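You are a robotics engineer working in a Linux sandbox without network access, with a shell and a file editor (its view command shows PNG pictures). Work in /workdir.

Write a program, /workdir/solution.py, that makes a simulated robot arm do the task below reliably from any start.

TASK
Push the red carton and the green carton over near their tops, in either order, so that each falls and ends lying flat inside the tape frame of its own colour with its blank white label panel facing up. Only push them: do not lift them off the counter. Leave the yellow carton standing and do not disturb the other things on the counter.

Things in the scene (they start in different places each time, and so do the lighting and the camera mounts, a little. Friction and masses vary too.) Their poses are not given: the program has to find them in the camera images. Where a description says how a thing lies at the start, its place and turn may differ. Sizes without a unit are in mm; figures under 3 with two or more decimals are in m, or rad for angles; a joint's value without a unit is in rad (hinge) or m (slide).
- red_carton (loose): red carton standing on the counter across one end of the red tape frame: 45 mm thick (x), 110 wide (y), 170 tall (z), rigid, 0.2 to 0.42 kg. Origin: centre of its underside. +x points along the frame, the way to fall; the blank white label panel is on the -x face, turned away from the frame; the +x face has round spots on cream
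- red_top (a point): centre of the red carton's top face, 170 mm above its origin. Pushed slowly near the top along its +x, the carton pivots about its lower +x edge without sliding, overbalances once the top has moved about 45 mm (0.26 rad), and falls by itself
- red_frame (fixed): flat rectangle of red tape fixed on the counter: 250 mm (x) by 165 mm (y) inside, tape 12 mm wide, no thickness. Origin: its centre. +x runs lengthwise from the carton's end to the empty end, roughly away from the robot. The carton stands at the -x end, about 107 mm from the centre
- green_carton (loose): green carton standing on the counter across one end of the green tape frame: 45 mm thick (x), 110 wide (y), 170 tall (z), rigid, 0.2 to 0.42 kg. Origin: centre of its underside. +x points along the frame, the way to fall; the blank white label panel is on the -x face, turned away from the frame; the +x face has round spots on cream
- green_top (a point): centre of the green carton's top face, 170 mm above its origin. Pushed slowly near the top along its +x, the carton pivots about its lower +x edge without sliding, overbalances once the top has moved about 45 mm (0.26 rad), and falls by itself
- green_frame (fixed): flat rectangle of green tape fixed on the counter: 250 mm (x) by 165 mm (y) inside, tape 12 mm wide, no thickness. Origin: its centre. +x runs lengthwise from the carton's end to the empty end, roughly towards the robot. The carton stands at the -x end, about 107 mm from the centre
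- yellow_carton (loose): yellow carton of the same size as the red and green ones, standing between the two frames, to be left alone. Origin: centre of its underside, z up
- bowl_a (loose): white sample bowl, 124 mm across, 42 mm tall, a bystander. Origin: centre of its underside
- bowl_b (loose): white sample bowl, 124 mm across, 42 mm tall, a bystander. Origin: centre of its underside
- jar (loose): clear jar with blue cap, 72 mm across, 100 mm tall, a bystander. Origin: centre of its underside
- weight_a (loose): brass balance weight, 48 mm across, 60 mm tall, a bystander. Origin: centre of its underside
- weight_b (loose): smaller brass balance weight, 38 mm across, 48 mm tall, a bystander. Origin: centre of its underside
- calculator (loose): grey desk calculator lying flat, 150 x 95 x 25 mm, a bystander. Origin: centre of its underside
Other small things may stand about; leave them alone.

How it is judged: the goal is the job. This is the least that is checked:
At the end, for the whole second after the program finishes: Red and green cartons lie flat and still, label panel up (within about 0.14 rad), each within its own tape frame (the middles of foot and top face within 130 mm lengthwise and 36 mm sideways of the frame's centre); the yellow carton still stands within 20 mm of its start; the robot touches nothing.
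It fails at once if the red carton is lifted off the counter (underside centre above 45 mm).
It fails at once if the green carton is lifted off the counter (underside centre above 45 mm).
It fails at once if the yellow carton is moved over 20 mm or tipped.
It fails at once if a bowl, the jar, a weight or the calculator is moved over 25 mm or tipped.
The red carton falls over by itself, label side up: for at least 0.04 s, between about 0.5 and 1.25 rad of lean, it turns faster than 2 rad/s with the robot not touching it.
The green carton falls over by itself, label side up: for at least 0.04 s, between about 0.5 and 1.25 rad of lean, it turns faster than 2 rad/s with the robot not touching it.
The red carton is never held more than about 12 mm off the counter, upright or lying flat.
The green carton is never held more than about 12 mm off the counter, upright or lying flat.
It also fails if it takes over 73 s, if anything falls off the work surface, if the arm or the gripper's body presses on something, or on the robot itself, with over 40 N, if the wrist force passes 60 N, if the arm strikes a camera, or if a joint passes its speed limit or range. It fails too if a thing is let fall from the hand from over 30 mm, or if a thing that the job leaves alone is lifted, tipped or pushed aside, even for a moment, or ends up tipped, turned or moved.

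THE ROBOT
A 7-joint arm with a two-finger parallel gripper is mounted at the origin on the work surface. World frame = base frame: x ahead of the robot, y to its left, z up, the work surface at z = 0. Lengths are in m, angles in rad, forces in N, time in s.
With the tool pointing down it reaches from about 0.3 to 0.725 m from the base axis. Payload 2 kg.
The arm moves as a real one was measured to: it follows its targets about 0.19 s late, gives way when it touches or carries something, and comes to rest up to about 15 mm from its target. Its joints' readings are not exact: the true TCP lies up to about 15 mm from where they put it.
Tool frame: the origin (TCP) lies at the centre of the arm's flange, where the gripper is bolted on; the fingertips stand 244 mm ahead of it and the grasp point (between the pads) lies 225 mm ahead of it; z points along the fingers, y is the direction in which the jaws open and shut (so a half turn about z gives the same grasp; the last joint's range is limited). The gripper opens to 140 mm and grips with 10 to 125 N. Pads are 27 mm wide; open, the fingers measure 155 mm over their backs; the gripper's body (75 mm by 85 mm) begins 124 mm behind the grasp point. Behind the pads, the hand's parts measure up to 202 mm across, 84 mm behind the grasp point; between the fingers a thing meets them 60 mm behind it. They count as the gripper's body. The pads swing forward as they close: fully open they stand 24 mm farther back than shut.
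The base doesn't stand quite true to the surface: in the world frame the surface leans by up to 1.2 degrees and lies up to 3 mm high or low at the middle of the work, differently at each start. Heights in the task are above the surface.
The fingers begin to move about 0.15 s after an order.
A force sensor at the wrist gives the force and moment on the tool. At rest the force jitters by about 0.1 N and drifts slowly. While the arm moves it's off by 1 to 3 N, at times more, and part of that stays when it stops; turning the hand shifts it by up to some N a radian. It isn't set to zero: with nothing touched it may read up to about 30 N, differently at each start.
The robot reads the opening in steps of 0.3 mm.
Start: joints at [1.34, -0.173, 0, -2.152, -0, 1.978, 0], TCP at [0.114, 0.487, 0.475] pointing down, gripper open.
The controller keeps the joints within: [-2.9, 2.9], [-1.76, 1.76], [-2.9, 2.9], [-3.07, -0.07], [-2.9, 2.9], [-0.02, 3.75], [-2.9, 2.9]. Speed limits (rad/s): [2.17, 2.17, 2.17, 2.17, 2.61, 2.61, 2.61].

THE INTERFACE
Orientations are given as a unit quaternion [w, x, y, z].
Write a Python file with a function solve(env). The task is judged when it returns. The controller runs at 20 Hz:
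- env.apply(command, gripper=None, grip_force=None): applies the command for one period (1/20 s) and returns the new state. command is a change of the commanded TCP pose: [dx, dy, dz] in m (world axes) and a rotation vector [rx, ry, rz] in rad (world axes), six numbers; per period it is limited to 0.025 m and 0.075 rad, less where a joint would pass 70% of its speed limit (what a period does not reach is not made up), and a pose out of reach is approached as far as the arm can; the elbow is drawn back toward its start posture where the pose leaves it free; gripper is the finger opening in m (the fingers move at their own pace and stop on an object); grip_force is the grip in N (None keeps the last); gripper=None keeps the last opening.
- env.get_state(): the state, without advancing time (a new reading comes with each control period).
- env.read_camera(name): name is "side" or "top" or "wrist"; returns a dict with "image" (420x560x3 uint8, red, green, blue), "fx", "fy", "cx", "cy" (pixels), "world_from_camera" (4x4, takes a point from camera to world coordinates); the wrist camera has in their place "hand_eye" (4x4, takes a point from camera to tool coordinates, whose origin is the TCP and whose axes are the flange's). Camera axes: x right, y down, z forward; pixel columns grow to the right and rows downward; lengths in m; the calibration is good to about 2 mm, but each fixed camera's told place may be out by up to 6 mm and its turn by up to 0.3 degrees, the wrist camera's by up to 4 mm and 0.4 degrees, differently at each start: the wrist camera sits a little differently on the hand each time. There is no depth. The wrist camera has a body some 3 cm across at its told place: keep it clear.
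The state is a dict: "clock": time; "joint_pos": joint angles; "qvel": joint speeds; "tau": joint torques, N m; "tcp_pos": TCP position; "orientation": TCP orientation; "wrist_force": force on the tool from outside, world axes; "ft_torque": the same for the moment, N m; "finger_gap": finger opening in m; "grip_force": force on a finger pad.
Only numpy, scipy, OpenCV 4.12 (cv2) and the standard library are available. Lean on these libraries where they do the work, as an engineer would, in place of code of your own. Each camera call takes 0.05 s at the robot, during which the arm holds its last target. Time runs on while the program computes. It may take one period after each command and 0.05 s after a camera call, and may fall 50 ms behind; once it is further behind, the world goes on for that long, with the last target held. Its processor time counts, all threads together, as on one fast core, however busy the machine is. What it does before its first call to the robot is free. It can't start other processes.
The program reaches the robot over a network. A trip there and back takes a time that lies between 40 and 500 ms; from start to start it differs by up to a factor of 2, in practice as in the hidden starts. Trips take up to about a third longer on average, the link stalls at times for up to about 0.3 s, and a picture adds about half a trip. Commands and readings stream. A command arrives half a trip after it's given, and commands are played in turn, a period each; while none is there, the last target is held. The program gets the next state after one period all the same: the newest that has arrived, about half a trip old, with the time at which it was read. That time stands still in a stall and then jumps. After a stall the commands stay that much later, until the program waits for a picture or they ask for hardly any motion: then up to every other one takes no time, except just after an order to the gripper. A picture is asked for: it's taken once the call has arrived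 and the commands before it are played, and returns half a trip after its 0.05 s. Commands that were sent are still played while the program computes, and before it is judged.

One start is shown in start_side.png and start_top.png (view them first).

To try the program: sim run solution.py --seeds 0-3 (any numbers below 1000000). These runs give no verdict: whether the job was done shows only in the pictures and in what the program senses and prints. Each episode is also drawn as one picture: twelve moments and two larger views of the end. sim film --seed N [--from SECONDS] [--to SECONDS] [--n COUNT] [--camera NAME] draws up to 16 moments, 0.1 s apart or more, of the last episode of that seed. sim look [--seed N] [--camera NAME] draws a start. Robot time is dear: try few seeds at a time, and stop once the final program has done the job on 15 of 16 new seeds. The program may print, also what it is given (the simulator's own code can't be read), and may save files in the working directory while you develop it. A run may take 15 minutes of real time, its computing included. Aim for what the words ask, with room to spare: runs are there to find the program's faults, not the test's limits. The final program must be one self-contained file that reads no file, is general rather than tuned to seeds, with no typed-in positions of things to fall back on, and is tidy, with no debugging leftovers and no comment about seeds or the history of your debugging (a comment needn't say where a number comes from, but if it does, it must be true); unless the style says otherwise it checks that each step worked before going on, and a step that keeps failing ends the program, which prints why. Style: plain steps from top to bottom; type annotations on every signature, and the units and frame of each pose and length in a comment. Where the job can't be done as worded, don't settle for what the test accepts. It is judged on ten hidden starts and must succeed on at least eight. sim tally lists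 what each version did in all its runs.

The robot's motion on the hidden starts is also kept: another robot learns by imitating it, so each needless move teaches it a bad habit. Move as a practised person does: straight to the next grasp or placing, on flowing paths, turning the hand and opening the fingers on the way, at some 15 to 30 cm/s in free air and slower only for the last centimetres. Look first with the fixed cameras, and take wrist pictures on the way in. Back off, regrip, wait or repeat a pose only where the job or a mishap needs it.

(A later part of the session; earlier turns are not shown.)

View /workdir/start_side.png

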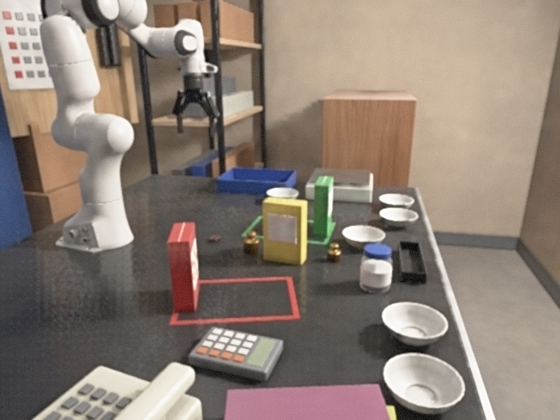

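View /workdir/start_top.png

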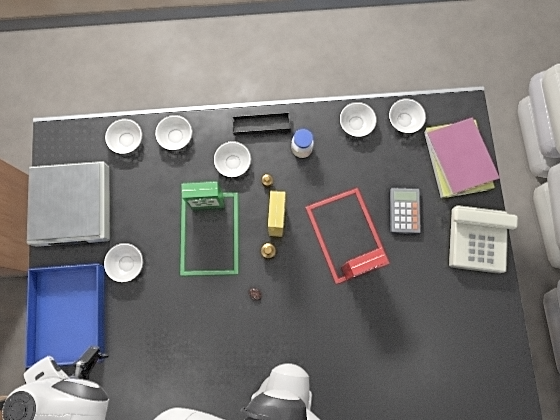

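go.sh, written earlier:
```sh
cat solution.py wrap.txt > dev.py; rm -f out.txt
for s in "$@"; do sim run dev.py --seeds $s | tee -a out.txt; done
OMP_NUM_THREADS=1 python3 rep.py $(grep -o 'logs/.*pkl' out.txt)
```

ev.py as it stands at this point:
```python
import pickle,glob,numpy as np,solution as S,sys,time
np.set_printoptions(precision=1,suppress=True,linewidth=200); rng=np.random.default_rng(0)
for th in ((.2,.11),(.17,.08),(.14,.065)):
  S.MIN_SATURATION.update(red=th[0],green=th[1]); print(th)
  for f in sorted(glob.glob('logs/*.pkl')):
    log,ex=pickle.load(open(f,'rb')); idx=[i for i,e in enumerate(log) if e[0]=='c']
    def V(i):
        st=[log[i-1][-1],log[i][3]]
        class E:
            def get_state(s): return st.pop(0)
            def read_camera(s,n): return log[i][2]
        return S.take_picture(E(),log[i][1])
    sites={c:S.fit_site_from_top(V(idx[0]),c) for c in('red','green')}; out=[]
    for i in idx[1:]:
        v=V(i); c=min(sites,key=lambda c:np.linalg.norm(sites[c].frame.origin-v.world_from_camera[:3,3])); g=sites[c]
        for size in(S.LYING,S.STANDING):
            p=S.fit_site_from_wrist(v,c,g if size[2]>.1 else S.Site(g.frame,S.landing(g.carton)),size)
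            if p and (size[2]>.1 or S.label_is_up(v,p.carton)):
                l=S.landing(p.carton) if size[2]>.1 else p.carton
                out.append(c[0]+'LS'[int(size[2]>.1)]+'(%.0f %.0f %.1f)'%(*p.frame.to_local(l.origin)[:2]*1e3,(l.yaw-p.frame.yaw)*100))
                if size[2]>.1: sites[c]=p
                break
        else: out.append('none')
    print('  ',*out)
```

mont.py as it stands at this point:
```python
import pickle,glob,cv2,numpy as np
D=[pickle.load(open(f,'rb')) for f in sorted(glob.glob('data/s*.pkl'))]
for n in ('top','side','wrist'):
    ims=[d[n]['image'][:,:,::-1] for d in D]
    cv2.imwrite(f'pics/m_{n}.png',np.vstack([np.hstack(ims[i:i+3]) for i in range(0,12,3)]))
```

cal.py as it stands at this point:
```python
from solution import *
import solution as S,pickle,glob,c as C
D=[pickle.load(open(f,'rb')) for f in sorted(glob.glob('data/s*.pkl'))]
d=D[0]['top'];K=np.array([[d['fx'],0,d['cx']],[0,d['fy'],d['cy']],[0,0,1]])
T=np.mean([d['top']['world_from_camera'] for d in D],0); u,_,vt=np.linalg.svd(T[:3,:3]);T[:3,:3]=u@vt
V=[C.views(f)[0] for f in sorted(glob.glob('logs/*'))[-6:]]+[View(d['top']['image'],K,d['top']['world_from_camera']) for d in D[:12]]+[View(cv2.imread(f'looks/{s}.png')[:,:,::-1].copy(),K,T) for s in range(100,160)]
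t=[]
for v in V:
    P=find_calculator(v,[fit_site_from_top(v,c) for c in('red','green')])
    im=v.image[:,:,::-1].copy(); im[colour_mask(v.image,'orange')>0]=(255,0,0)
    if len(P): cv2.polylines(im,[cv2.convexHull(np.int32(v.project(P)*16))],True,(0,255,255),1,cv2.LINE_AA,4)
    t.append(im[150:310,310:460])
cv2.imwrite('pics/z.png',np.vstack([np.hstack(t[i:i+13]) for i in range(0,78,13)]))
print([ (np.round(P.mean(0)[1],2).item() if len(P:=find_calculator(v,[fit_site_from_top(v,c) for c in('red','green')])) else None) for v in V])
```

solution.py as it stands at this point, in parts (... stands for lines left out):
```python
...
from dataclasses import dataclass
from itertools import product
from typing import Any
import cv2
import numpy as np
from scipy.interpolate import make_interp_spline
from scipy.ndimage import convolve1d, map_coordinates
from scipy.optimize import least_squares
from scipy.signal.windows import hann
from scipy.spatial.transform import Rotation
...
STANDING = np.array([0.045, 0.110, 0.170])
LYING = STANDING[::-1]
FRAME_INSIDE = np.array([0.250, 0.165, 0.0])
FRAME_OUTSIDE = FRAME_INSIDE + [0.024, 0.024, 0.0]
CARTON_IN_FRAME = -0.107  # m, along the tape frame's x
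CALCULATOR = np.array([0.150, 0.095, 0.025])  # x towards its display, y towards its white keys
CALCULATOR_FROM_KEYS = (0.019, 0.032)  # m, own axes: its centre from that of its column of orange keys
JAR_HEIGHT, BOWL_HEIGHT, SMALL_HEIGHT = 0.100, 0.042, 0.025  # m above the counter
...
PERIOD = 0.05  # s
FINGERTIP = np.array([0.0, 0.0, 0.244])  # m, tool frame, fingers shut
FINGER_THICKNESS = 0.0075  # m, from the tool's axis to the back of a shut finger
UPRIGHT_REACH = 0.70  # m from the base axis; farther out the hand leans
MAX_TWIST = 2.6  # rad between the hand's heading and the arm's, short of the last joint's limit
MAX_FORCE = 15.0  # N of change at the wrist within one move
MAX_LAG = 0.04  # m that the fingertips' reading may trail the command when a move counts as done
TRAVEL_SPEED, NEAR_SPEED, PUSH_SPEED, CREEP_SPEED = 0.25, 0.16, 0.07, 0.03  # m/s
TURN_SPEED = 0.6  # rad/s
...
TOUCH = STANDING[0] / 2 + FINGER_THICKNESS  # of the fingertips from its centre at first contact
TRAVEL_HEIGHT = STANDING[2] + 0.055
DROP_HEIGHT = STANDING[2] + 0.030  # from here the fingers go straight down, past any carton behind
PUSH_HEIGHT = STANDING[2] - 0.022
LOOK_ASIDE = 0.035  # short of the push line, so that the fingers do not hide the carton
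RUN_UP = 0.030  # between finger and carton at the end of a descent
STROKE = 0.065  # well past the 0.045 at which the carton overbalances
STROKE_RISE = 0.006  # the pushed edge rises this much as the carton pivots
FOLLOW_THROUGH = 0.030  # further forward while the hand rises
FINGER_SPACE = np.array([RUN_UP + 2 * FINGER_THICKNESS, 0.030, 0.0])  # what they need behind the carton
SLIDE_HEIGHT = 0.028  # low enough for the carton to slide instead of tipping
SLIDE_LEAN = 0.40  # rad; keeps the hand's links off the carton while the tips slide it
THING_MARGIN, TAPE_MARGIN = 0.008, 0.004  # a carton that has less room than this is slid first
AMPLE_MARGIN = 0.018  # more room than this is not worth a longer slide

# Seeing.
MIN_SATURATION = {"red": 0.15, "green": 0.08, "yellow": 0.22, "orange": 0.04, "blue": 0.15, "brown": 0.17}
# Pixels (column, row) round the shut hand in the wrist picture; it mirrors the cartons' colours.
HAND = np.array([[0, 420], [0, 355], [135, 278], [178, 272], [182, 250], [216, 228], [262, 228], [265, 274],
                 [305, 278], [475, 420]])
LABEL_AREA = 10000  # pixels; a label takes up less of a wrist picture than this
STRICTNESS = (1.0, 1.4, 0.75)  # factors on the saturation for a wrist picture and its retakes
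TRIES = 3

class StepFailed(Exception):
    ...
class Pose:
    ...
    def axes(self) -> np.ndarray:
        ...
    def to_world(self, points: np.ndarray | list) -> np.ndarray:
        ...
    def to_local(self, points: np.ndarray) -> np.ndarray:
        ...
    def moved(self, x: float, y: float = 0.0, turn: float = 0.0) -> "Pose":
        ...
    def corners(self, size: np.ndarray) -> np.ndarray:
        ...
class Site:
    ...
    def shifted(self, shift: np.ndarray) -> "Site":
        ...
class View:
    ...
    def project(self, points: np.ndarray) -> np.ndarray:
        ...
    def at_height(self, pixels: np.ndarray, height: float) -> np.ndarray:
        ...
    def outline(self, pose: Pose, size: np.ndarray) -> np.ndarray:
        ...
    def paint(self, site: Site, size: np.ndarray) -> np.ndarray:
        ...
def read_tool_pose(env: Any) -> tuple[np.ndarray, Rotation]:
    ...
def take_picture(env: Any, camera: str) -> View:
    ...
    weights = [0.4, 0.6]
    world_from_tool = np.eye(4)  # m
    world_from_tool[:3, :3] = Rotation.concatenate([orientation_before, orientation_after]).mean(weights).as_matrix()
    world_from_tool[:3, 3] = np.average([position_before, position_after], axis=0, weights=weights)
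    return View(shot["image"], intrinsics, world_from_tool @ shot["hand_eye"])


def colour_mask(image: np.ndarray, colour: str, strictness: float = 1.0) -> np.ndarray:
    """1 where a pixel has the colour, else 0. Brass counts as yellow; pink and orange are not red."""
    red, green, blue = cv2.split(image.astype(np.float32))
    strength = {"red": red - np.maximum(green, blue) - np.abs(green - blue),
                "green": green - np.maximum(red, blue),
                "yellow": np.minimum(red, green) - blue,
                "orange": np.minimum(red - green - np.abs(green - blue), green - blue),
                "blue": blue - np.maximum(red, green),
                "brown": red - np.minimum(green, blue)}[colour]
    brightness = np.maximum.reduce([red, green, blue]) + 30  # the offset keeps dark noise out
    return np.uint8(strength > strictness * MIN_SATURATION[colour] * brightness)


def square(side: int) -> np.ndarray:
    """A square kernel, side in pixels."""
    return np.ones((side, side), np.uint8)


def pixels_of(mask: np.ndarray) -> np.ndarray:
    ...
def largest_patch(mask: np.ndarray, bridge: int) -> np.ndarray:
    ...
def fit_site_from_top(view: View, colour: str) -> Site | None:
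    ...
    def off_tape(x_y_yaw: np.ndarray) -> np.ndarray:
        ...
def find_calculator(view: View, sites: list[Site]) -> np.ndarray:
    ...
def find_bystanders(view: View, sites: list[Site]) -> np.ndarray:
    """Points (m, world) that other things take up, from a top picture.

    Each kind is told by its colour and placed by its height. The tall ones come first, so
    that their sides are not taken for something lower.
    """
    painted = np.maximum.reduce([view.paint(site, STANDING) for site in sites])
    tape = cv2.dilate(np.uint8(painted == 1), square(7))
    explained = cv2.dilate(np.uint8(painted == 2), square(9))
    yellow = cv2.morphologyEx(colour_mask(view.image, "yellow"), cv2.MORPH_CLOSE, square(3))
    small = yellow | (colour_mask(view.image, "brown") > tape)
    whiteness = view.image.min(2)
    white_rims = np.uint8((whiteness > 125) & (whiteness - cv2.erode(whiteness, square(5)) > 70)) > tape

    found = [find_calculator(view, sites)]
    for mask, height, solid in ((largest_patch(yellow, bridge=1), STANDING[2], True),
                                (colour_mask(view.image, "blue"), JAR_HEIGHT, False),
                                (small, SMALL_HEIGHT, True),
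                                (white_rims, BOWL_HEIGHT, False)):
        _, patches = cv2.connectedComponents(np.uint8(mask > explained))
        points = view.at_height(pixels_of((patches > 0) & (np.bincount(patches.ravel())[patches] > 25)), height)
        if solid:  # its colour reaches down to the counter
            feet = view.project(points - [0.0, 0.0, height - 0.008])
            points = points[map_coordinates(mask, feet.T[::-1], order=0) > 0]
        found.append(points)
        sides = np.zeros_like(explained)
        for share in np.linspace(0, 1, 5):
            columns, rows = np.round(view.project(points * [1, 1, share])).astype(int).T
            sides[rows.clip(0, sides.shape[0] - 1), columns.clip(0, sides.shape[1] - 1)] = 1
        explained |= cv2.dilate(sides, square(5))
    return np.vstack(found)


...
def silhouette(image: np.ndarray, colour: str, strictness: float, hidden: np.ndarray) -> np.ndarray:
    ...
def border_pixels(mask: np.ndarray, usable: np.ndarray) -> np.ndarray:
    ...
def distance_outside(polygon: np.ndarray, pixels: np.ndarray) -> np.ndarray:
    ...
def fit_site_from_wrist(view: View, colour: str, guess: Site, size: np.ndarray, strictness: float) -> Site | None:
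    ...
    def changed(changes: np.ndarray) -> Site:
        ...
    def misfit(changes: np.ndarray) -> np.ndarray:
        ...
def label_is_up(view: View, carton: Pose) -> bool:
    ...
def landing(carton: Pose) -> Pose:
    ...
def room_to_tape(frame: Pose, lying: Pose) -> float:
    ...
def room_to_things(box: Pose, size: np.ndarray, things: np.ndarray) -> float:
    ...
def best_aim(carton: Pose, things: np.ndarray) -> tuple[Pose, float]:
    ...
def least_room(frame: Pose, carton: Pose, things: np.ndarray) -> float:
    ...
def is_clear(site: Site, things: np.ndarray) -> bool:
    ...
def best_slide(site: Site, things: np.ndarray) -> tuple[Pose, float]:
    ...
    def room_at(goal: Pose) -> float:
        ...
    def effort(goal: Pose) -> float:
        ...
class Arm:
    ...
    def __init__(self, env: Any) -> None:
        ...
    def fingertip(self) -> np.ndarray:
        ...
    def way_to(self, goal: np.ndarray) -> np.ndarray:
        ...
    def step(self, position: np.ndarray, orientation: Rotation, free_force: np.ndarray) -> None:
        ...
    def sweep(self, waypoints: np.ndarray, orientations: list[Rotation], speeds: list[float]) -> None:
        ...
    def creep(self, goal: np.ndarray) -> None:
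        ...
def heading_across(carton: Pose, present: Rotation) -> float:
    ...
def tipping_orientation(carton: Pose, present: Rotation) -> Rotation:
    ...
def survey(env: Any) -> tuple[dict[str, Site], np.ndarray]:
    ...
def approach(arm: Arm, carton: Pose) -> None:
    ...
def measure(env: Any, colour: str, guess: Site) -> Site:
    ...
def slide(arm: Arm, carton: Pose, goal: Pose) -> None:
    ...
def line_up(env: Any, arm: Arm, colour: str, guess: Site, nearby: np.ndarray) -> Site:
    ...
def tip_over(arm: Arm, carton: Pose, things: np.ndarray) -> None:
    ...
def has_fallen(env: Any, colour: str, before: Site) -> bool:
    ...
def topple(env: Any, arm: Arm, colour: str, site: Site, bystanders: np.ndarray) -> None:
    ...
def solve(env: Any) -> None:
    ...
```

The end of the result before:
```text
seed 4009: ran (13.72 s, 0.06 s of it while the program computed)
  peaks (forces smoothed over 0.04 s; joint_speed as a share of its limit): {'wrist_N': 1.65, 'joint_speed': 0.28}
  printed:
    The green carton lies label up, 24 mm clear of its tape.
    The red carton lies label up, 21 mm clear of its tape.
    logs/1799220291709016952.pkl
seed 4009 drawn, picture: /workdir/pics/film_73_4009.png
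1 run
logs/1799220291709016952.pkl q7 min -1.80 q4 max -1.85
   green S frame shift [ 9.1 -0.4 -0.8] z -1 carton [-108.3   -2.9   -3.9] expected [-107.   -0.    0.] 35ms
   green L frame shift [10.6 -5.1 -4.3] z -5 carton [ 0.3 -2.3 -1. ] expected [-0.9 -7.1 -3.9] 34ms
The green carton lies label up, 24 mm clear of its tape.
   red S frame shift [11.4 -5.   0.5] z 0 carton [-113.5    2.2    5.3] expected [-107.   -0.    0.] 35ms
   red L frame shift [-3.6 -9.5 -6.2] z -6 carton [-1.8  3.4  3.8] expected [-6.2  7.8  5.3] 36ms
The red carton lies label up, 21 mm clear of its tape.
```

```bash
cd /workdir && cat > pb.py <<'E'
from solution import *
import pickle
log,ex=pickle.load(open('logs/1799220291709016952.pkl','rb'))
cs=[l for l in log if l[0]=='c']
d=cs[0][2];K=np.array([[d['fx'],0,d['cx']],[0,d['fy'],d['cy']],[0,0,1]]);v=View(d['image'],K,np.array(d['world_from_camera']))
F={c:fit_site_from_top(v,c) for c in('red','green')}; O=find_bystanders(v,list(F.values()))
im=v.image[:,:,::-1].copy(); m=im.copy(); m[colour_mask(v.image,'brown')>0]=(255,0,255)
o=im.copy()
for p in v.project(O): cv2.circle(o,tuple(np.int32(np.round(p))),0,(255,0,255))
z=lambda a:cv2.resize(a[260:320,220:280],None,fx=7,fy=7,interpolation=0)
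cv2.imwrite('pics/z.png',np.vstack([np.hstack([z(im),z(m),z(o)]),np.pad(np.hstack([cs[1][2]['image'][:,:,::-1],cs[2][2]['image'][:,:,::-1]]),((0,0),(0,140),(0,0)))]))
print(colour_mask(v.image,'brown')[280:300,243:263].sum())
E
python3 pb.py
```

View /workdir/pics/z.png

```text
47
```

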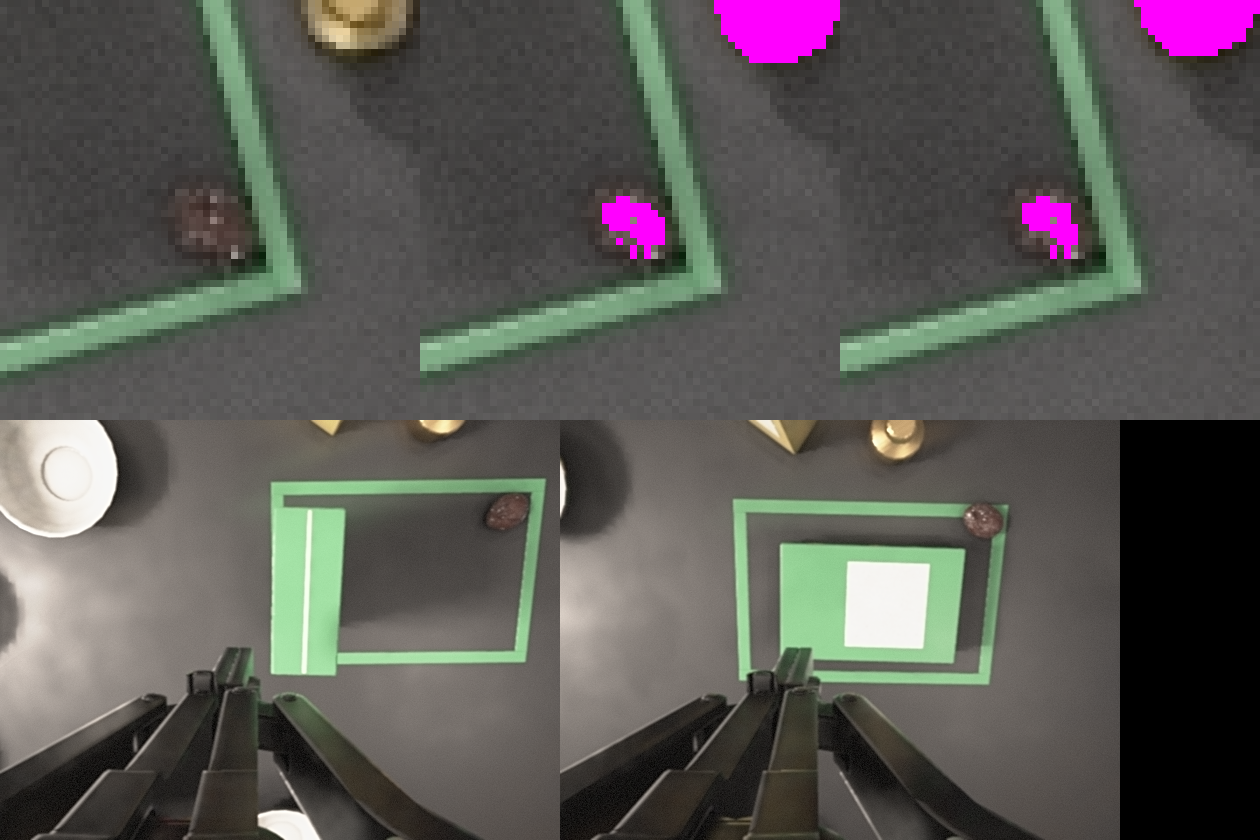

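```bash
cd /workdir && cat > pb2.py <<'E'
from solution import *
import pickle,glob
def views():
    out=[]
    for f in sorted(glob.glob('logs/*.pkl')):
        log,ex=pickle.load(open(f,'rb')); d=[l for l in log if l[0]=='c'][0][2]
        out.append(('L'+f[-8:-4],d))
    for i,f in enumerate(sorted(glob.glob('data/s*.pkl'))): out.append((f'D{i}',pickle.load(open(f,'rb'))['top']))
    d=out[0][1];K=np.array([[d['fx'],0,d['cx']],[0,d['fy'],d['cy']],[0,0,1]])
    T=np.mean([d['world_from_camera'] for _,d in out],0); u,_,vt=np.linalg.svd(T[:3,:3]);T[:3,:3]=u@vt
    return [(n,View(d['image'],K,np.array(d['world_from_camera']))) for n,d in out]+[(str(s),View(cv2.imread(f'looks/{s}.png')[:,:,::-1].copy(),K,T)) for s in range(100,160)]
if __name__=='__main__':
  tiles=[]
  for n,v in views():
    im=v.image.astype(np.float32); r,g,b=cv2.split(im)
    s=cv2.GaussianBlur(r-g,(0,0),2)*(cv2.dilate(colour_mask(v.image,'yellow')|np.uint8((r>130)&(r-g>50)),square(11))==0)
    roi=s[255:335,200:320]; y,x=np.unravel_index(roi.argmax(),roi.shape); y+=255;x+=200
    c=lambda a:cv2.resize(a[y-12:y+12,x-12:x+12],None,fx=4,fy=4,interpolation=0)
    a=c(v.image[:,:,::-1]); m=c(np.uint8(np.clip((r-np.minimum(g,b))/(np.maximum.reduce([r,g,b])+30)*1000,0,255)))
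    t=np.vstack([cv2.convertScaleAbs(a,alpha=1.8),cv2.applyColorMap(m,cv2.COLORMAP_JET)]); cv2.putText(t,f'{n} {colour_mask(v.image,"brown")[y-8:y+8,x-8:x+8].sum()}',(1,10),0,.4,(0,255,255)); 
    if roi.max()>8: tiles.append(t)
  print(len(tiles))
  while len(tiles)%15: tiles.append(tiles[0]*0)
  cv2.imwrite('pics/z.png',np.vstack([np.hstack(tiles[i:i+15]) for i in range(0,len(tiles),15)]))
E
python3 pb2.py
```

View /workdir/pics/z.png

```text
98
```

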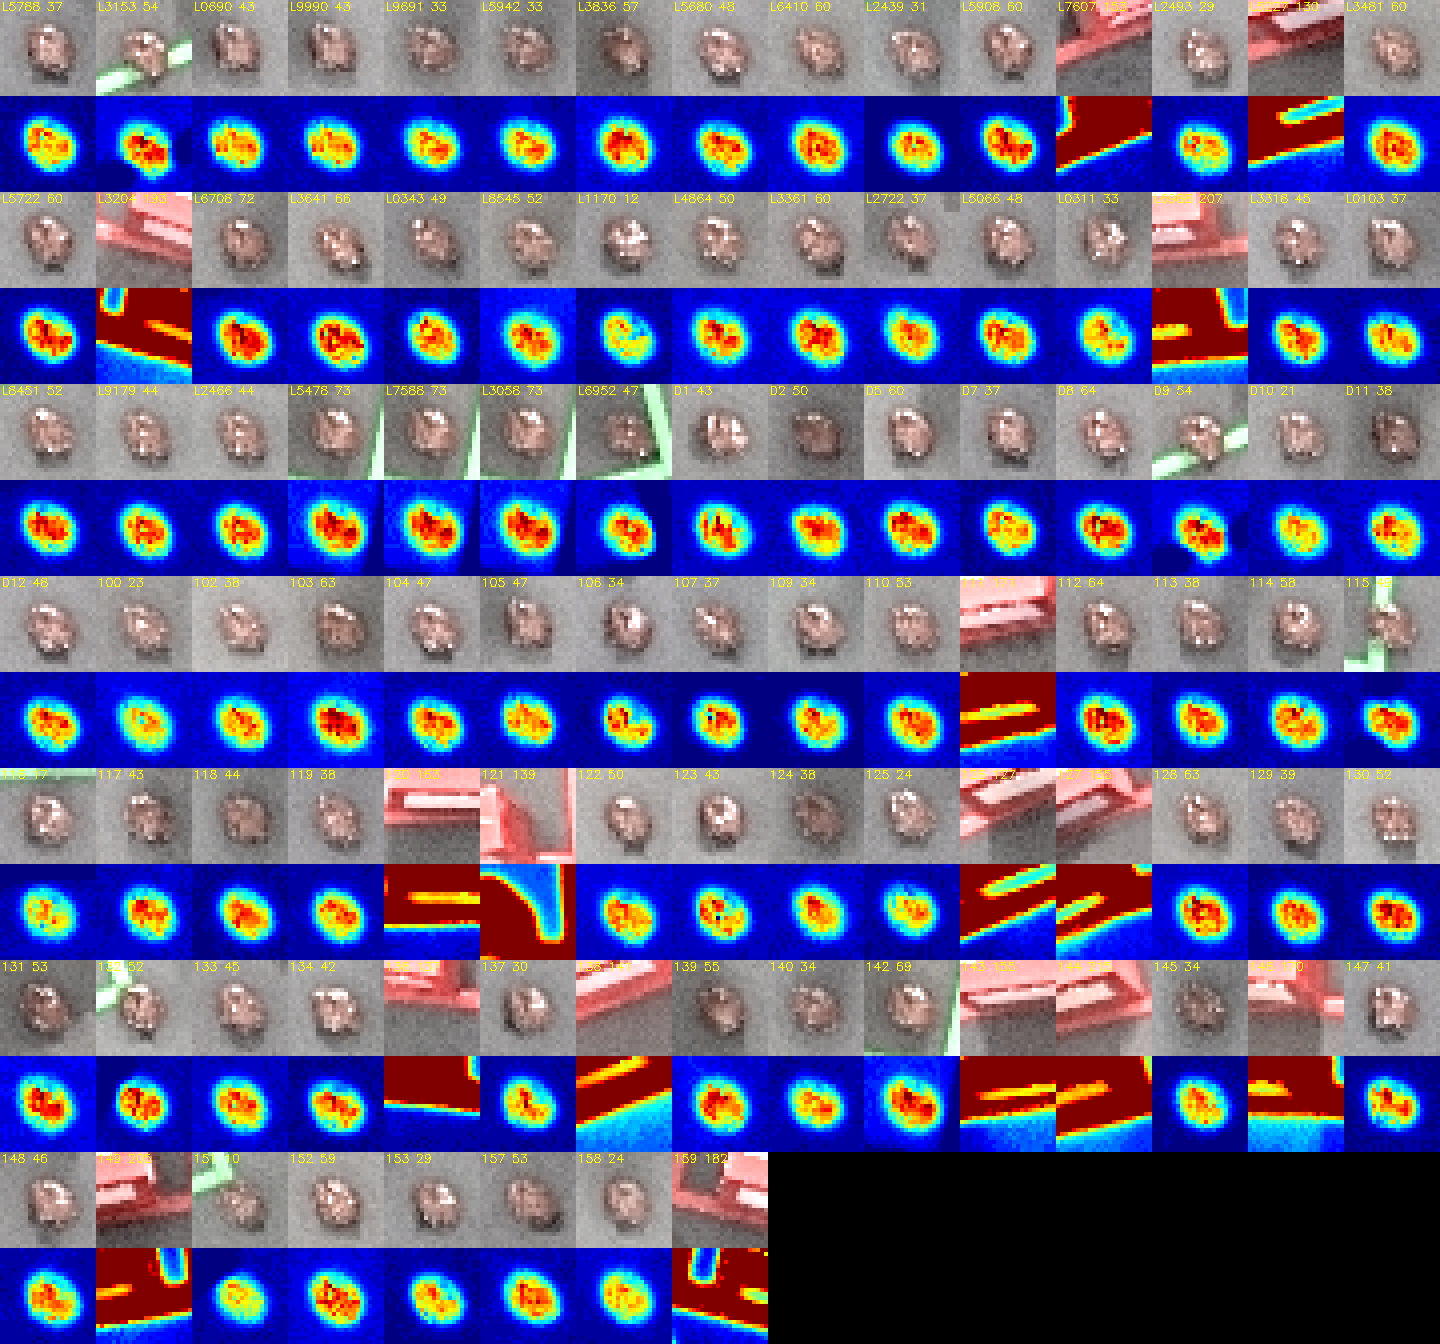

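```bash
cd /workdir && cp solution.py v4.py && python3 - <<'E'
s=open('solution.py').read()
old=s[s.index('def colour_mask('):s.index('def square(')]
new='''def saturation_of(image: np.ndarray, colour: str) -> np.ndarray:
    """How strongly each pixel has the colour, 0 to 1. Brass counts as yellow; pink and orange are not red."""
    red, green, blue = cv2.split(image.astype(np.float32))
    strength = {"red": red - np.maximum(green, blue) - np.abs(green - blue),
                "green": green - np.maximum(red, blue),
                "yellow": np.minimum(red, green) - blue,
                "orange": np.minimum(red - green - np.abs(green - blue), green - blue),
                "blue": blue - np.maximum(red, green),
                "brown": red - np.minimum(green, blue)}[colour]
    brightness = np.maximum.reduce([red, green, blue]) + 30  # the offset keeps dark noise out
    return strength.clip(0) / brightness


def colour_mask(image: np.ndarray, colour: str, strictness: float = 1.0) -> np.ndarray:
    """1 where a pixel has the colour, else 0."""
    return np.uint8(saturation_of(image, colour) > strictness * MIN_SATURATION[colour])


'''
s=s.replace(old,new)
s=s.replace('''    small = yellow | (colour_mask(view.image, "brown") > tape)
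''','''    browner = cv2.morphologyEx(saturation_of(view.image, "brown"), cv2.MORPH_TOPHAT, square(17)) > DULL_CONTRAST
    dull = cv2.morphologyEx(np.uint8(browner > (tape | cv2.dilate(yellow, square(7)))), cv2.MORPH_OPEN, square(3))
    small = yellow | dull | (colour_mask(view.image, "brown") > tape)
''')
s=s.replace('''# Pixels (column, row) round the shut hand''','''DULL_CONTRAST = 0.08  # saturation by which a dull brown thing stands out from the counter round it
# Pixels (column, row) round the shut hand''')
open('solution.py','w').write(s)
E
cat > pb3.py <<'E'
from solution import *
import v4, time
from pb2 import views
tiles=[]
for s,v in views():
    F={c:fit_site_from_top(v,c) for c in('red','green')}
    t=time.time();O=find_bystanders(v,list(F.values()));t=time.time()-t
    O4=v4.find_bystanders(v,list(F.values()))
    for c,st in F.items():
        f=st.frame
        def near(O):
            l=f.to_local(O); return l[(np.abs(l[:, :2]) < FRAME_OUTSIDE[:2] / 2 + [0.11, 0.01]).all(1)]
        l,l4=near(O),near(O4)
        a,b=[min(room_to_things(landing(st.carton),LYING,f.to_world(x)),.04) for x in (l4,l)]
        a2,b2=[min(room_to_things(st.carton.moved(-.02),STANDING,f.to_world(x)),.04) for x in (l4,l)]
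        if abs(a-b)>.001 or abs(a2-b2)>.002:
            g=np.mgrid[-.18:.14:.001,-.12:.12:.001].transpose(1,2,0)
            px=v.project(f.to_world(np.c_[g.reshape(-1,2),np.full(320*240,.025)])).reshape(320,240,2).astype(np.float32)
            im=cv2.remap(v.image,px,None,cv2.INTER_CUBIC)[:,:,::-1].copy()
            for L,co in((l,(255,0,255)),(l4,(255,255,0))):
                for x,y,_ in L: cv2.circle(im,(int(y*1e3+120),int(x*1e3+180)),0,co,-1)
            cv2.putText(im,f'{s} {c} {a*1e3:.0f}>{b*1e3:.0f} {a2*1e3:.0f}>{b2*1e3:.0f}',(2,15),0,.5,(0,255,255)); tiles.append(im)
print(len(tiles),t)
while len(tiles)%6: tiles.append(tiles[0]*0)
cv2.imwrite('pics/z.png',np.vstack([np.hstack(tiles[i:i+6]) for i in range(0,len(tiles),6)]))
E
OMP_NUM_THREADS=1 python3 pb3.py
```

View /workdir/pics/z.png

```text
5 0.05099225044250488
```

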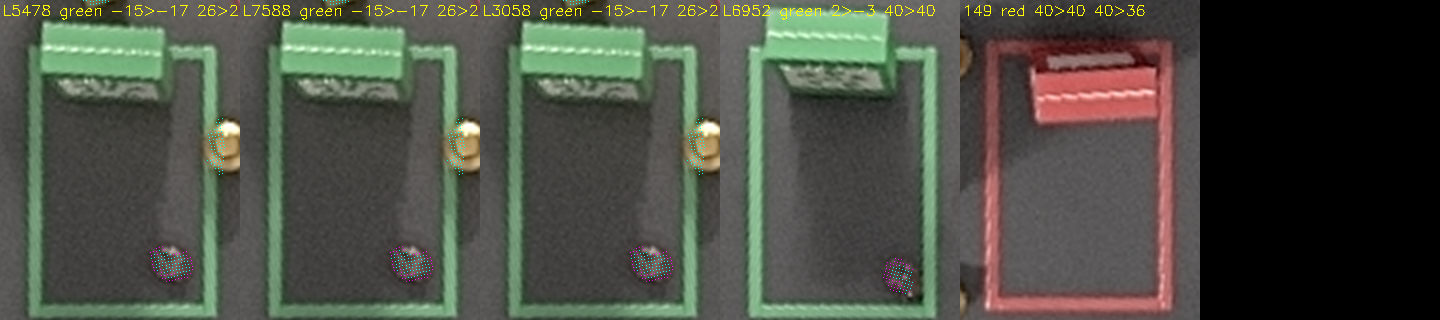

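```bash
cd /workdir && cat rep.py; cat > pb4.py <<'E'
from solution import *
import v4
from scipy.spatial import cKDTree
from pb2 import views
for s,v in views():
    F={c:fit_site_from_top(v,c) for c in('red','green')}
    O=find_bystanders(v,list(F.values()));O4=v4.find_bystanders(v,list(F.values()))
    new=O[cKDTree(O4[:,:2]).query(O[:,:2])[0]>.015]
    for c,st in F.items():
        l=st.frame.to_local(new); l=l[(np.abs(l[:, :2]) < FRAME_OUTSIDE[:2] / 2 + [0.11, 0.01]).all(1)]
        if len(l): print(s,c,len(l),(l.min(0)*1e3).round(),(l.max(0)*1e3).round())
E
OMP_NUM_THREADS=1 python3 pb4.py; OMP_NUM_THREADS=1 python3 rep.py logs/*.pkl 2>&1 | grep -E ' L ' 
```

```text
# replay logged pictures through solution.py, drawing the fits
import pickle,glob,cv2,numpy as np,sys,time,solution as S
np.set_printoptions(precision=1,suppress=True,linewidth=200)
tiles=[]; diffs=[]; fw=S.fit_site_from_wrist; bs=S.best_slide
S.Arm.creep=lambda *a:None; S.MAX_LAG=9; S.MAX_FORCE=999
for f in sys.argv[1:]:
    log,ex=pickle.load(open(f,'rb')); cams=[e for e in log if e[0]=='c']
    prev={id(e):p[-1] for p,e in zip(log,log[1:])}
    a=cams[0][2]['image']; b=ex['top']['image']; diffs.append(np.dstack([b.min(2),a.min(2),a.min(2)]))
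    class E:
        st=log[0][1]
        after=0
        def get_state(s):
            if s.after: s.after=0; return s.st
            return prev[id(cams[0])] if cams else s.st
        def apply(s,*a,**k): return s.st
        def read_camera(s,n):
            e=cams.pop(0); s.st=e[3]; s.after=n=='wrist'
            if n=='wrist': tiles.append(e[2]['image'][:320,:,::-1].copy())
            return e[2]
    def rel(fr,c): return np.r_[fr.to_local(c.origin)[:2]*1e3,(c.yaw-fr.yaw)*100]
    def fo(v,c,g,size,k=1):
        t=time.process_time(); p=fw(v,c,g,size,k); t=time.process_time()-t
        if p:
            for q,s in((p.frame,S.FRAME_OUTSIDE),(p.frame,S.FRAME_INSIDE),(p.carton,size)): cv2.polylines(tiles[-1],[(v.outline(q,s)*16).astype(np.int32)],True,(0,255,255),1,cv2.LINE_AA,4)
        print('  ',c,'S' if size[2]>.1 else 'L',*(('frame shift',(p.frame.origin-g.frame.origin)*1e3,'z %.0f'%(p.frame.origin[2]*1e3),'carton',rel(p.frame,p.carton),'expected',rel(g.frame,g.carton)) if p else [None]),'%.0fms'%(t*1e3))
        return p
    S.fit_site_from_wrist=fo
    q=np.array([e[2]['joint_pos'] for e in log if e[0]=='a']+[log[0][1]['joint_pos']])
    print(f,'q7 min %.2f q4 max %.2f'%(q[:,6].min(),q[:,3].max()))
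    try: S.solve(E())
    except IndexError: print('out of pictures')
while len(tiles)%4: tiles.append(tiles[0]*0)
cv2.imwrite('pics/z.png',np.vstack([np.hstack(tiles[i:i+4]) for i in range(0,min(len(tiles),24),4)]))
while len(diffs)%4: diffs.append(diffs[0]*0)
cv2.imwrite('pics/d.png',np.vstack([np.hstack([cv2.resize(d[110:340,100:450],None,fx=1.5,fy=1.5) for d in diffs[i:i+4]]) for i in range(0,len(diffs),4)]))
L3153 green 31 [101. -39.  25.] [116. -16.  25.]
L3204 green 86 [153.  23.  25.] [188.  58.  25.]
L1170 green 87 [175.  79.  25.] [212. 104.  25.]
D9 green 31 [101. -39.  25.] [116. -16.  25.]
116 green 102 [155.  32.  25.] [188.  68.  25.]
132 green 38 [153.  81.  25.] [170. 104.  25.]
151 green 59 [153.  78.  25.] [178. 104.  25.]
   green L frame shift [ 6.5 -2.2 -3.4] z 7 carton [4.9 4.4 3.2] expected [5.3 4.3 2.6] 32ms
   red L frame shift [-11.8  -5.1 -18.4] z -14 carton [ 1.2 -6.7 -2.8] expected [-3.4 -8.1 -2.6] 32ms
   green L frame shift [ 3.1  4.9 -1.5] z -5 carton [-30.7 -15.8  -1.6] expected [-26.6 -18.2  -0.2] 38ms
   red L frame shift [ -5.7 -12.4  -7.5] z -5 carton [ 0.6 -4.1 -3.5] expected [ 4.  -1.6 -6. ] 37ms
   green L frame shift [ 5.6 -2.3  0.6] z 6 carton [ 3.2 -4.8 -5.5] expected [ 2.6 -4.6 -5.7] 35ms
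   red L frame shift [-4.   0.7 -3.1] z 5 carton [-21.6   9.9   2.6] expected [-23.3  11.2   2.5] 38ms
   green L frame shift [ 7.7 -2.3 -5.3] z -14 carton [-1.5 -2.5  5. ] expected [ 1.9 -6.9  3.8] 27ms
   green L frame shift [ 2.4  1.3 -3.6] z -4 carton [-26.   16.3  -1. ] expected [-27.6  14.1  -1.7] 36ms
   red L frame shift [-46.5 -13.    0.9] z 5 carton [-9.   3.7 -0.1] expected [ 5.8 16.9  5.5] 45ms
   red L frame shift [-2.6 -0.1 -2.2] z 1 carton [-2.8  7.3  4.4] expected [-2.  12.7  5. ] 38ms
   green L frame shift [ 6.6 -3.3 -2. ] z -4 carton [-1.4 -8.6 -5.6] expected [ -2.3 -13.8  -5.7] 33ms
   red L None 52ms
   green L frame shift [-2.1 -0.8  1.6] z -4 carton [-10.6  -4.5   0.5] expected [-12.7  -9.4   0.5] 38ms
   red L frame shift [-0.9 -1.5 -1.9] z 1 carton [ 4.7  3.6 -4.6] expected [ 2.3 11.4 -2.8] 34ms
   green L frame shift [10.6 -5.1 -2.8] z -2 carton [ 4.9 -4.8  1.4] expected [ 7.2 -6.1  1.2] 30ms
   green L frame shift [ 6.2 -3.7 -6.5] z -17 carton [ 5.8 -3.4 -1. ] expected [ 7.8 -7.2 -1.8] 29ms
   red L frame shift [-3.2 -2.4 -3.9] z -5 carton [ 6.4 -9.2 -1.4] expected [ 1.8 -4.6 -1.8] 34ms
   green L frame shift [ 6.2 -1.5 -2.3] z -0 carton [1.  9.5 4.4] expected [4.7 7.4 3.2] 33ms
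   red L frame shift [-2.9 -6.3 -2.6] z -3 carton [-3.1  0.9 -1.1] expected [-0.2  6.5  0.8] 32ms
   red L frame shift [ 4.1 -5.6 -1. ] z 4 carton [-0.4  4.6  1.6] expected [-6.1  5.8  1. ] 36ms
   green L frame shift [ 1.7 -8.1 -6.9] z -7 carton [9.8 8.2 5.3] expected [9.  6.6 5.1] 33ms
   green L frame shift [ 6.5 -3.5 -2.1] z -4 carton [-1.1 -8.5 -5.4] expected [ -2.5 -14.3  -6.1] 33ms
   red L frame shift [-4.  -4.5 -2.6] z 6 carton [-0.3 -9.  -1.1] expected [-0.8  0.  -0.4] 35ms
   green L frame shift [10.7 -4.6 -1.7] z -2 carton [ 4.6 -4.8  1.5] expected [ 7.  -6.3  1.1] 33ms
   red L frame shift [-2.7  2.3 -4.4] z -0 carton [-9.3  6.5 -1.3] expected [-7.2 12.9  0.7] 34ms
   green L frame shift [ 7.6 -4.1 -2.6] z -9 carton [1.6 9.7 2.7] expected [2.4 2.7 3.7] 33ms
   red L frame shift [-5.2 -7.9 -3.9] z -3 carton [ 0.7 -9.  -4.8] expected [-6.3 -8.2 -5.4] 36ms
   green L frame shift [ 0.8 -1.5  1.1] z 8 carton [3.2 8.2 0.6] expected [ 6.1 12.8 -0.8] 33ms
   red L frame shift [ 0.1  1.2 -0.9] z 2 carton [-2.6  4.7  5.7] expected [-0.1  5.7  5.6] 36ms
   red L frame shift [ 5.1 -6.2 -2.2] z -2 carton [ 5.4 -2.3  3.8] expected [2.3 2.8 6.4] 33ms
   green L frame shift [ 2.  -4.  -1.5] z 5 carton [-0.8 -2.4  5.8] expected [-0.7 -5.8  6.2] 40ms
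   red L frame shift [ 0.1  0.4 -0.2] z 6 carton [-18.7   5.6  -0.4] expected [-21.2   8.   -1.5] 38ms
   green L frame shift [ 1.2 -2.8 -1.1] z 3 carton [ 9.1 -0.5 -0.4] expected [10.6 -5.4 -0.5] 32ms
   green L frame shift [ 3.9 -3.  -1.1] z 6 carton [1.2 5.5 5.3] expected [3.2 5.4 5.7] 30ms
   red L frame shift [-1.8  0.6 -1. ] z 4 carton [-27.1   2.5  -2.8] expected [-23.6   4.2  -2.7] 35ms
   green L frame shift [ 8.  -5.1 -2.5] z -1 carton [  7.3 -11.   -2.2] expected [  6.9 -11.9  -2.1] 29ms
   red L frame shift [-3.2 -8.  -4.8] z -0 carton [8.2 0.9 0.9] expected [3.8 4.4 2.5] 35ms
   green L frame shift [10.8 -5.1 -5.2] z -6 carton [-0.9  7.3  1.9] expected [0.  3.9 1.5] 28ms
   red L frame shift [-6.6 -4.8 -6.5] z 1 carton [ 2.4 -7.4 -3.8] expected [ 0.9  0.2 -4.2] 31ms
   green L frame shift [ 8.6 -4.4 -3. ] z -4 carton [-0.5  6.9  1.9] expected [-2.8  4.2  1.1] 30ms
   red L frame shift [-2.8 -5.3 -4.4] z -3 carton [8.8 4.8 5.3] expected [7.1 9.6 6.8] 34ms
   green L frame shift [ 8.  -2.8 -4.1] z -4 carton [ 8.3 -1.6  1.5] expected [ 6.  -3.5  1.3] 27ms
   red L frame shift [-3.5 -8.5 -9.9] z 3 carton [ 7.7 -3.6  1.2] expected [3.2 2.6 4.1] 31ms
   red L frame shift [ 1.4 -6.4  1. ] z 1 carton [-1.6  7.   2.5] expected [-5.7 14.   4.8] 28ms
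   green L frame shift [ 5.3 -7.9 -4.8] z 0 carton [-1.5  4.8  0.1] expected [-1.5 -1.7 -0.1] 28ms
   green L frame shift [ 5.3 -1.4 -0.5] z -0 carton [ 0.9 -1.5  4.4] expected [ 3.5 -4.6  3.8] 35ms
   red L frame shift [-3.4 -6.7 -4.3] z 5 carton [1.6 9.7 5.2] expected [ 1.  15.8  6.6] 36ms
   green L frame shift [ 9.8 -7.8 -6.2] z -6 carton [-1.  -3.3 -2.4] expected [-5.  -5.3 -2.9] 31ms
   red L frame shift [-8.9 -7.  -9.9] z -4 carton [ 3.1  1.7 -2.1] expected [ 1.6  6.8 -1.4] 32ms
   green L frame shift [ 7.8 -4.8 -3.8] z -3 carton [ 4.1 -3.3 -1.2] expected [ 1.  -5.4 -0.4] 29ms
   red L frame shift [-4.8 -9.  -5.1] z 1 carton [ 1.4 -4.8 -3.9] expected [-0.5 -4.6 -4.7] 30ms
   green L frame shift [ 8.6 -5.4 -3.9] z 1 carton [ 2.4 -6.5 -5.4] expected [ 5.4 -7.3 -6.1] 28ms
   red L frame shift [-2.7  2.  -0. ] z -1 carton [-19.5  -4.8  -5.3] expected [-18.   -1.   -4.2] 35ms
   green L frame shift [ 8.6 -5.4 -3.9] z 1 carton [ 2.4 -6.5 -5.4] expected [ 5.4 -7.3 -6.1] 26ms
   red L frame shift [-5.6  2.9 -1.7] z -1 carton [-21.8  -7.4  -4.3] expected [-20.1  -4.3  -3.8] 34ms
   green L frame shift [ 7.9 -1.7 -5. ] z -4 carton [-33.6   3.9   4.4] expected [-32.5   7.1   5.5] 33ms
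   red L frame shift [-6.6 -5.6 -7.1] z -5 carton [-0.1 -3.1 -2.8] expected [ 0.2 -2.4 -3.5] 36ms
```

```bash
cd /workdir && sed -i 's/^THING_MARGIN, TAPE_MARGIN = 0.008, 0.004/THING_MARGIN, TAPE_MARGIN = 0.010, 0.004/' solution.py && bash go.sh 4012 && cat > pb5.py <<'E'
from solution import *
import pickle,glob,sys
from scipy.optimize import differential_evolution as de
log,ex=pickle.load(open(sorted(glob.glob('logs/*'))[-1],'rb'))
d=[l for l in log if l[0]=='c'][0][2];K=np.array([[d['fx'],0,d['cx']],[0,d['fy'],d['cy']],[0,0,1]]);v=View(d['image'],K,np.array(d['world_from_camera']))
F={c:fit_site_from_top(v,c) for c in('red','green')}; O=find_bystanders(v,list(F.values()))
T=[]
for c,st in F.items():
    f=st.frame; l=f.to_local(O); l=l[(np.abs(l[:, :2]) < FRAME_OUTSIDE[:2] / 2 + [0.11, 0.01]).all(1)]; o=f.to_world(l)
    r=de(lambda p:-min(room_to_tape(f,f.moved(*p)),room_to_things(f.moved(*p),LYING,o)),[(-.05,.05),(-.04,.04),(-.3,.3)],seed=0)
    print(c,'best any pose',-r.fun*1e3,r.x,'one slide',best_slide(st,o)[1]*1e3)
    g=np.mgrid[-.18:.18:.0005,-.13:.13:.0005].transpose(1,2,0)
    px=v.project(f.to_world(np.c_[g.reshape(-1,2),np.full(g.shape[0]*g.shape[1],.0)])).reshape(*g.shape).astype(np.float32)
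    im=cv2.remap(v.image,px,None,cv2.INTER_CUBIC)[:,:,::-1].copy()
    for x,y,_ in l: cv2.circle(im,(int(y*2e3+260),int(x*2e3+360)),1,(255,0,255),-1)
    q=f.to_local(f.moved(*r.x).corners(LYING))[:,1::-1]*2e3+[260,360]; cv2.polylines(im,[cv2.convexHull(q.astype(np.int32))],True,(0,255,255)); T.append(im)
cv2.imwrite('pics/z.png',np.hstack(T))
E
python3 pb5.py
```

View /workdir/pics/z.png

```text
seed 4012: ran (5.67 s, 0.19 s of it while the program computed)
  peaks (forces smoothed over 0.04 s; joint_speed as a share of its limit): {'wrist_N': 1.52, 'joint_speed': 0.18}
  printed:
    Stopped: the red carton cannot be tipped into its frame without hitting something.
    logs/1799220423789943258.pkl
seed 4012 drawn, picture: /workdir/pics/film_74_4012.png
1 run
logs/1799220423789943258.pkl q7 min -0.77 q4 max -2.10
   red S frame shift [1.3 0.4 5.2] z 5 carton [-107.9    0.2    3. ] expected [-107.    0.    0.] 37ms
   red S frame shift [ 5.2 -5.6  1.3] z 7 carton [-108.2   -0.     3.1] expected [-107.9    0.2    3. ] 36ms
Stopped: the red carton cannot be tipped into its frame without hitting something.
red best any pose 2.954720992923293 [-0.03703751 -0.0245198   0.00014121] one slide 1.763322813261428
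green best any pose 27.499991614827504 [-5.75213156e-03 -2.71546882e-09  6.67023980e-08] one slide 18.0
```

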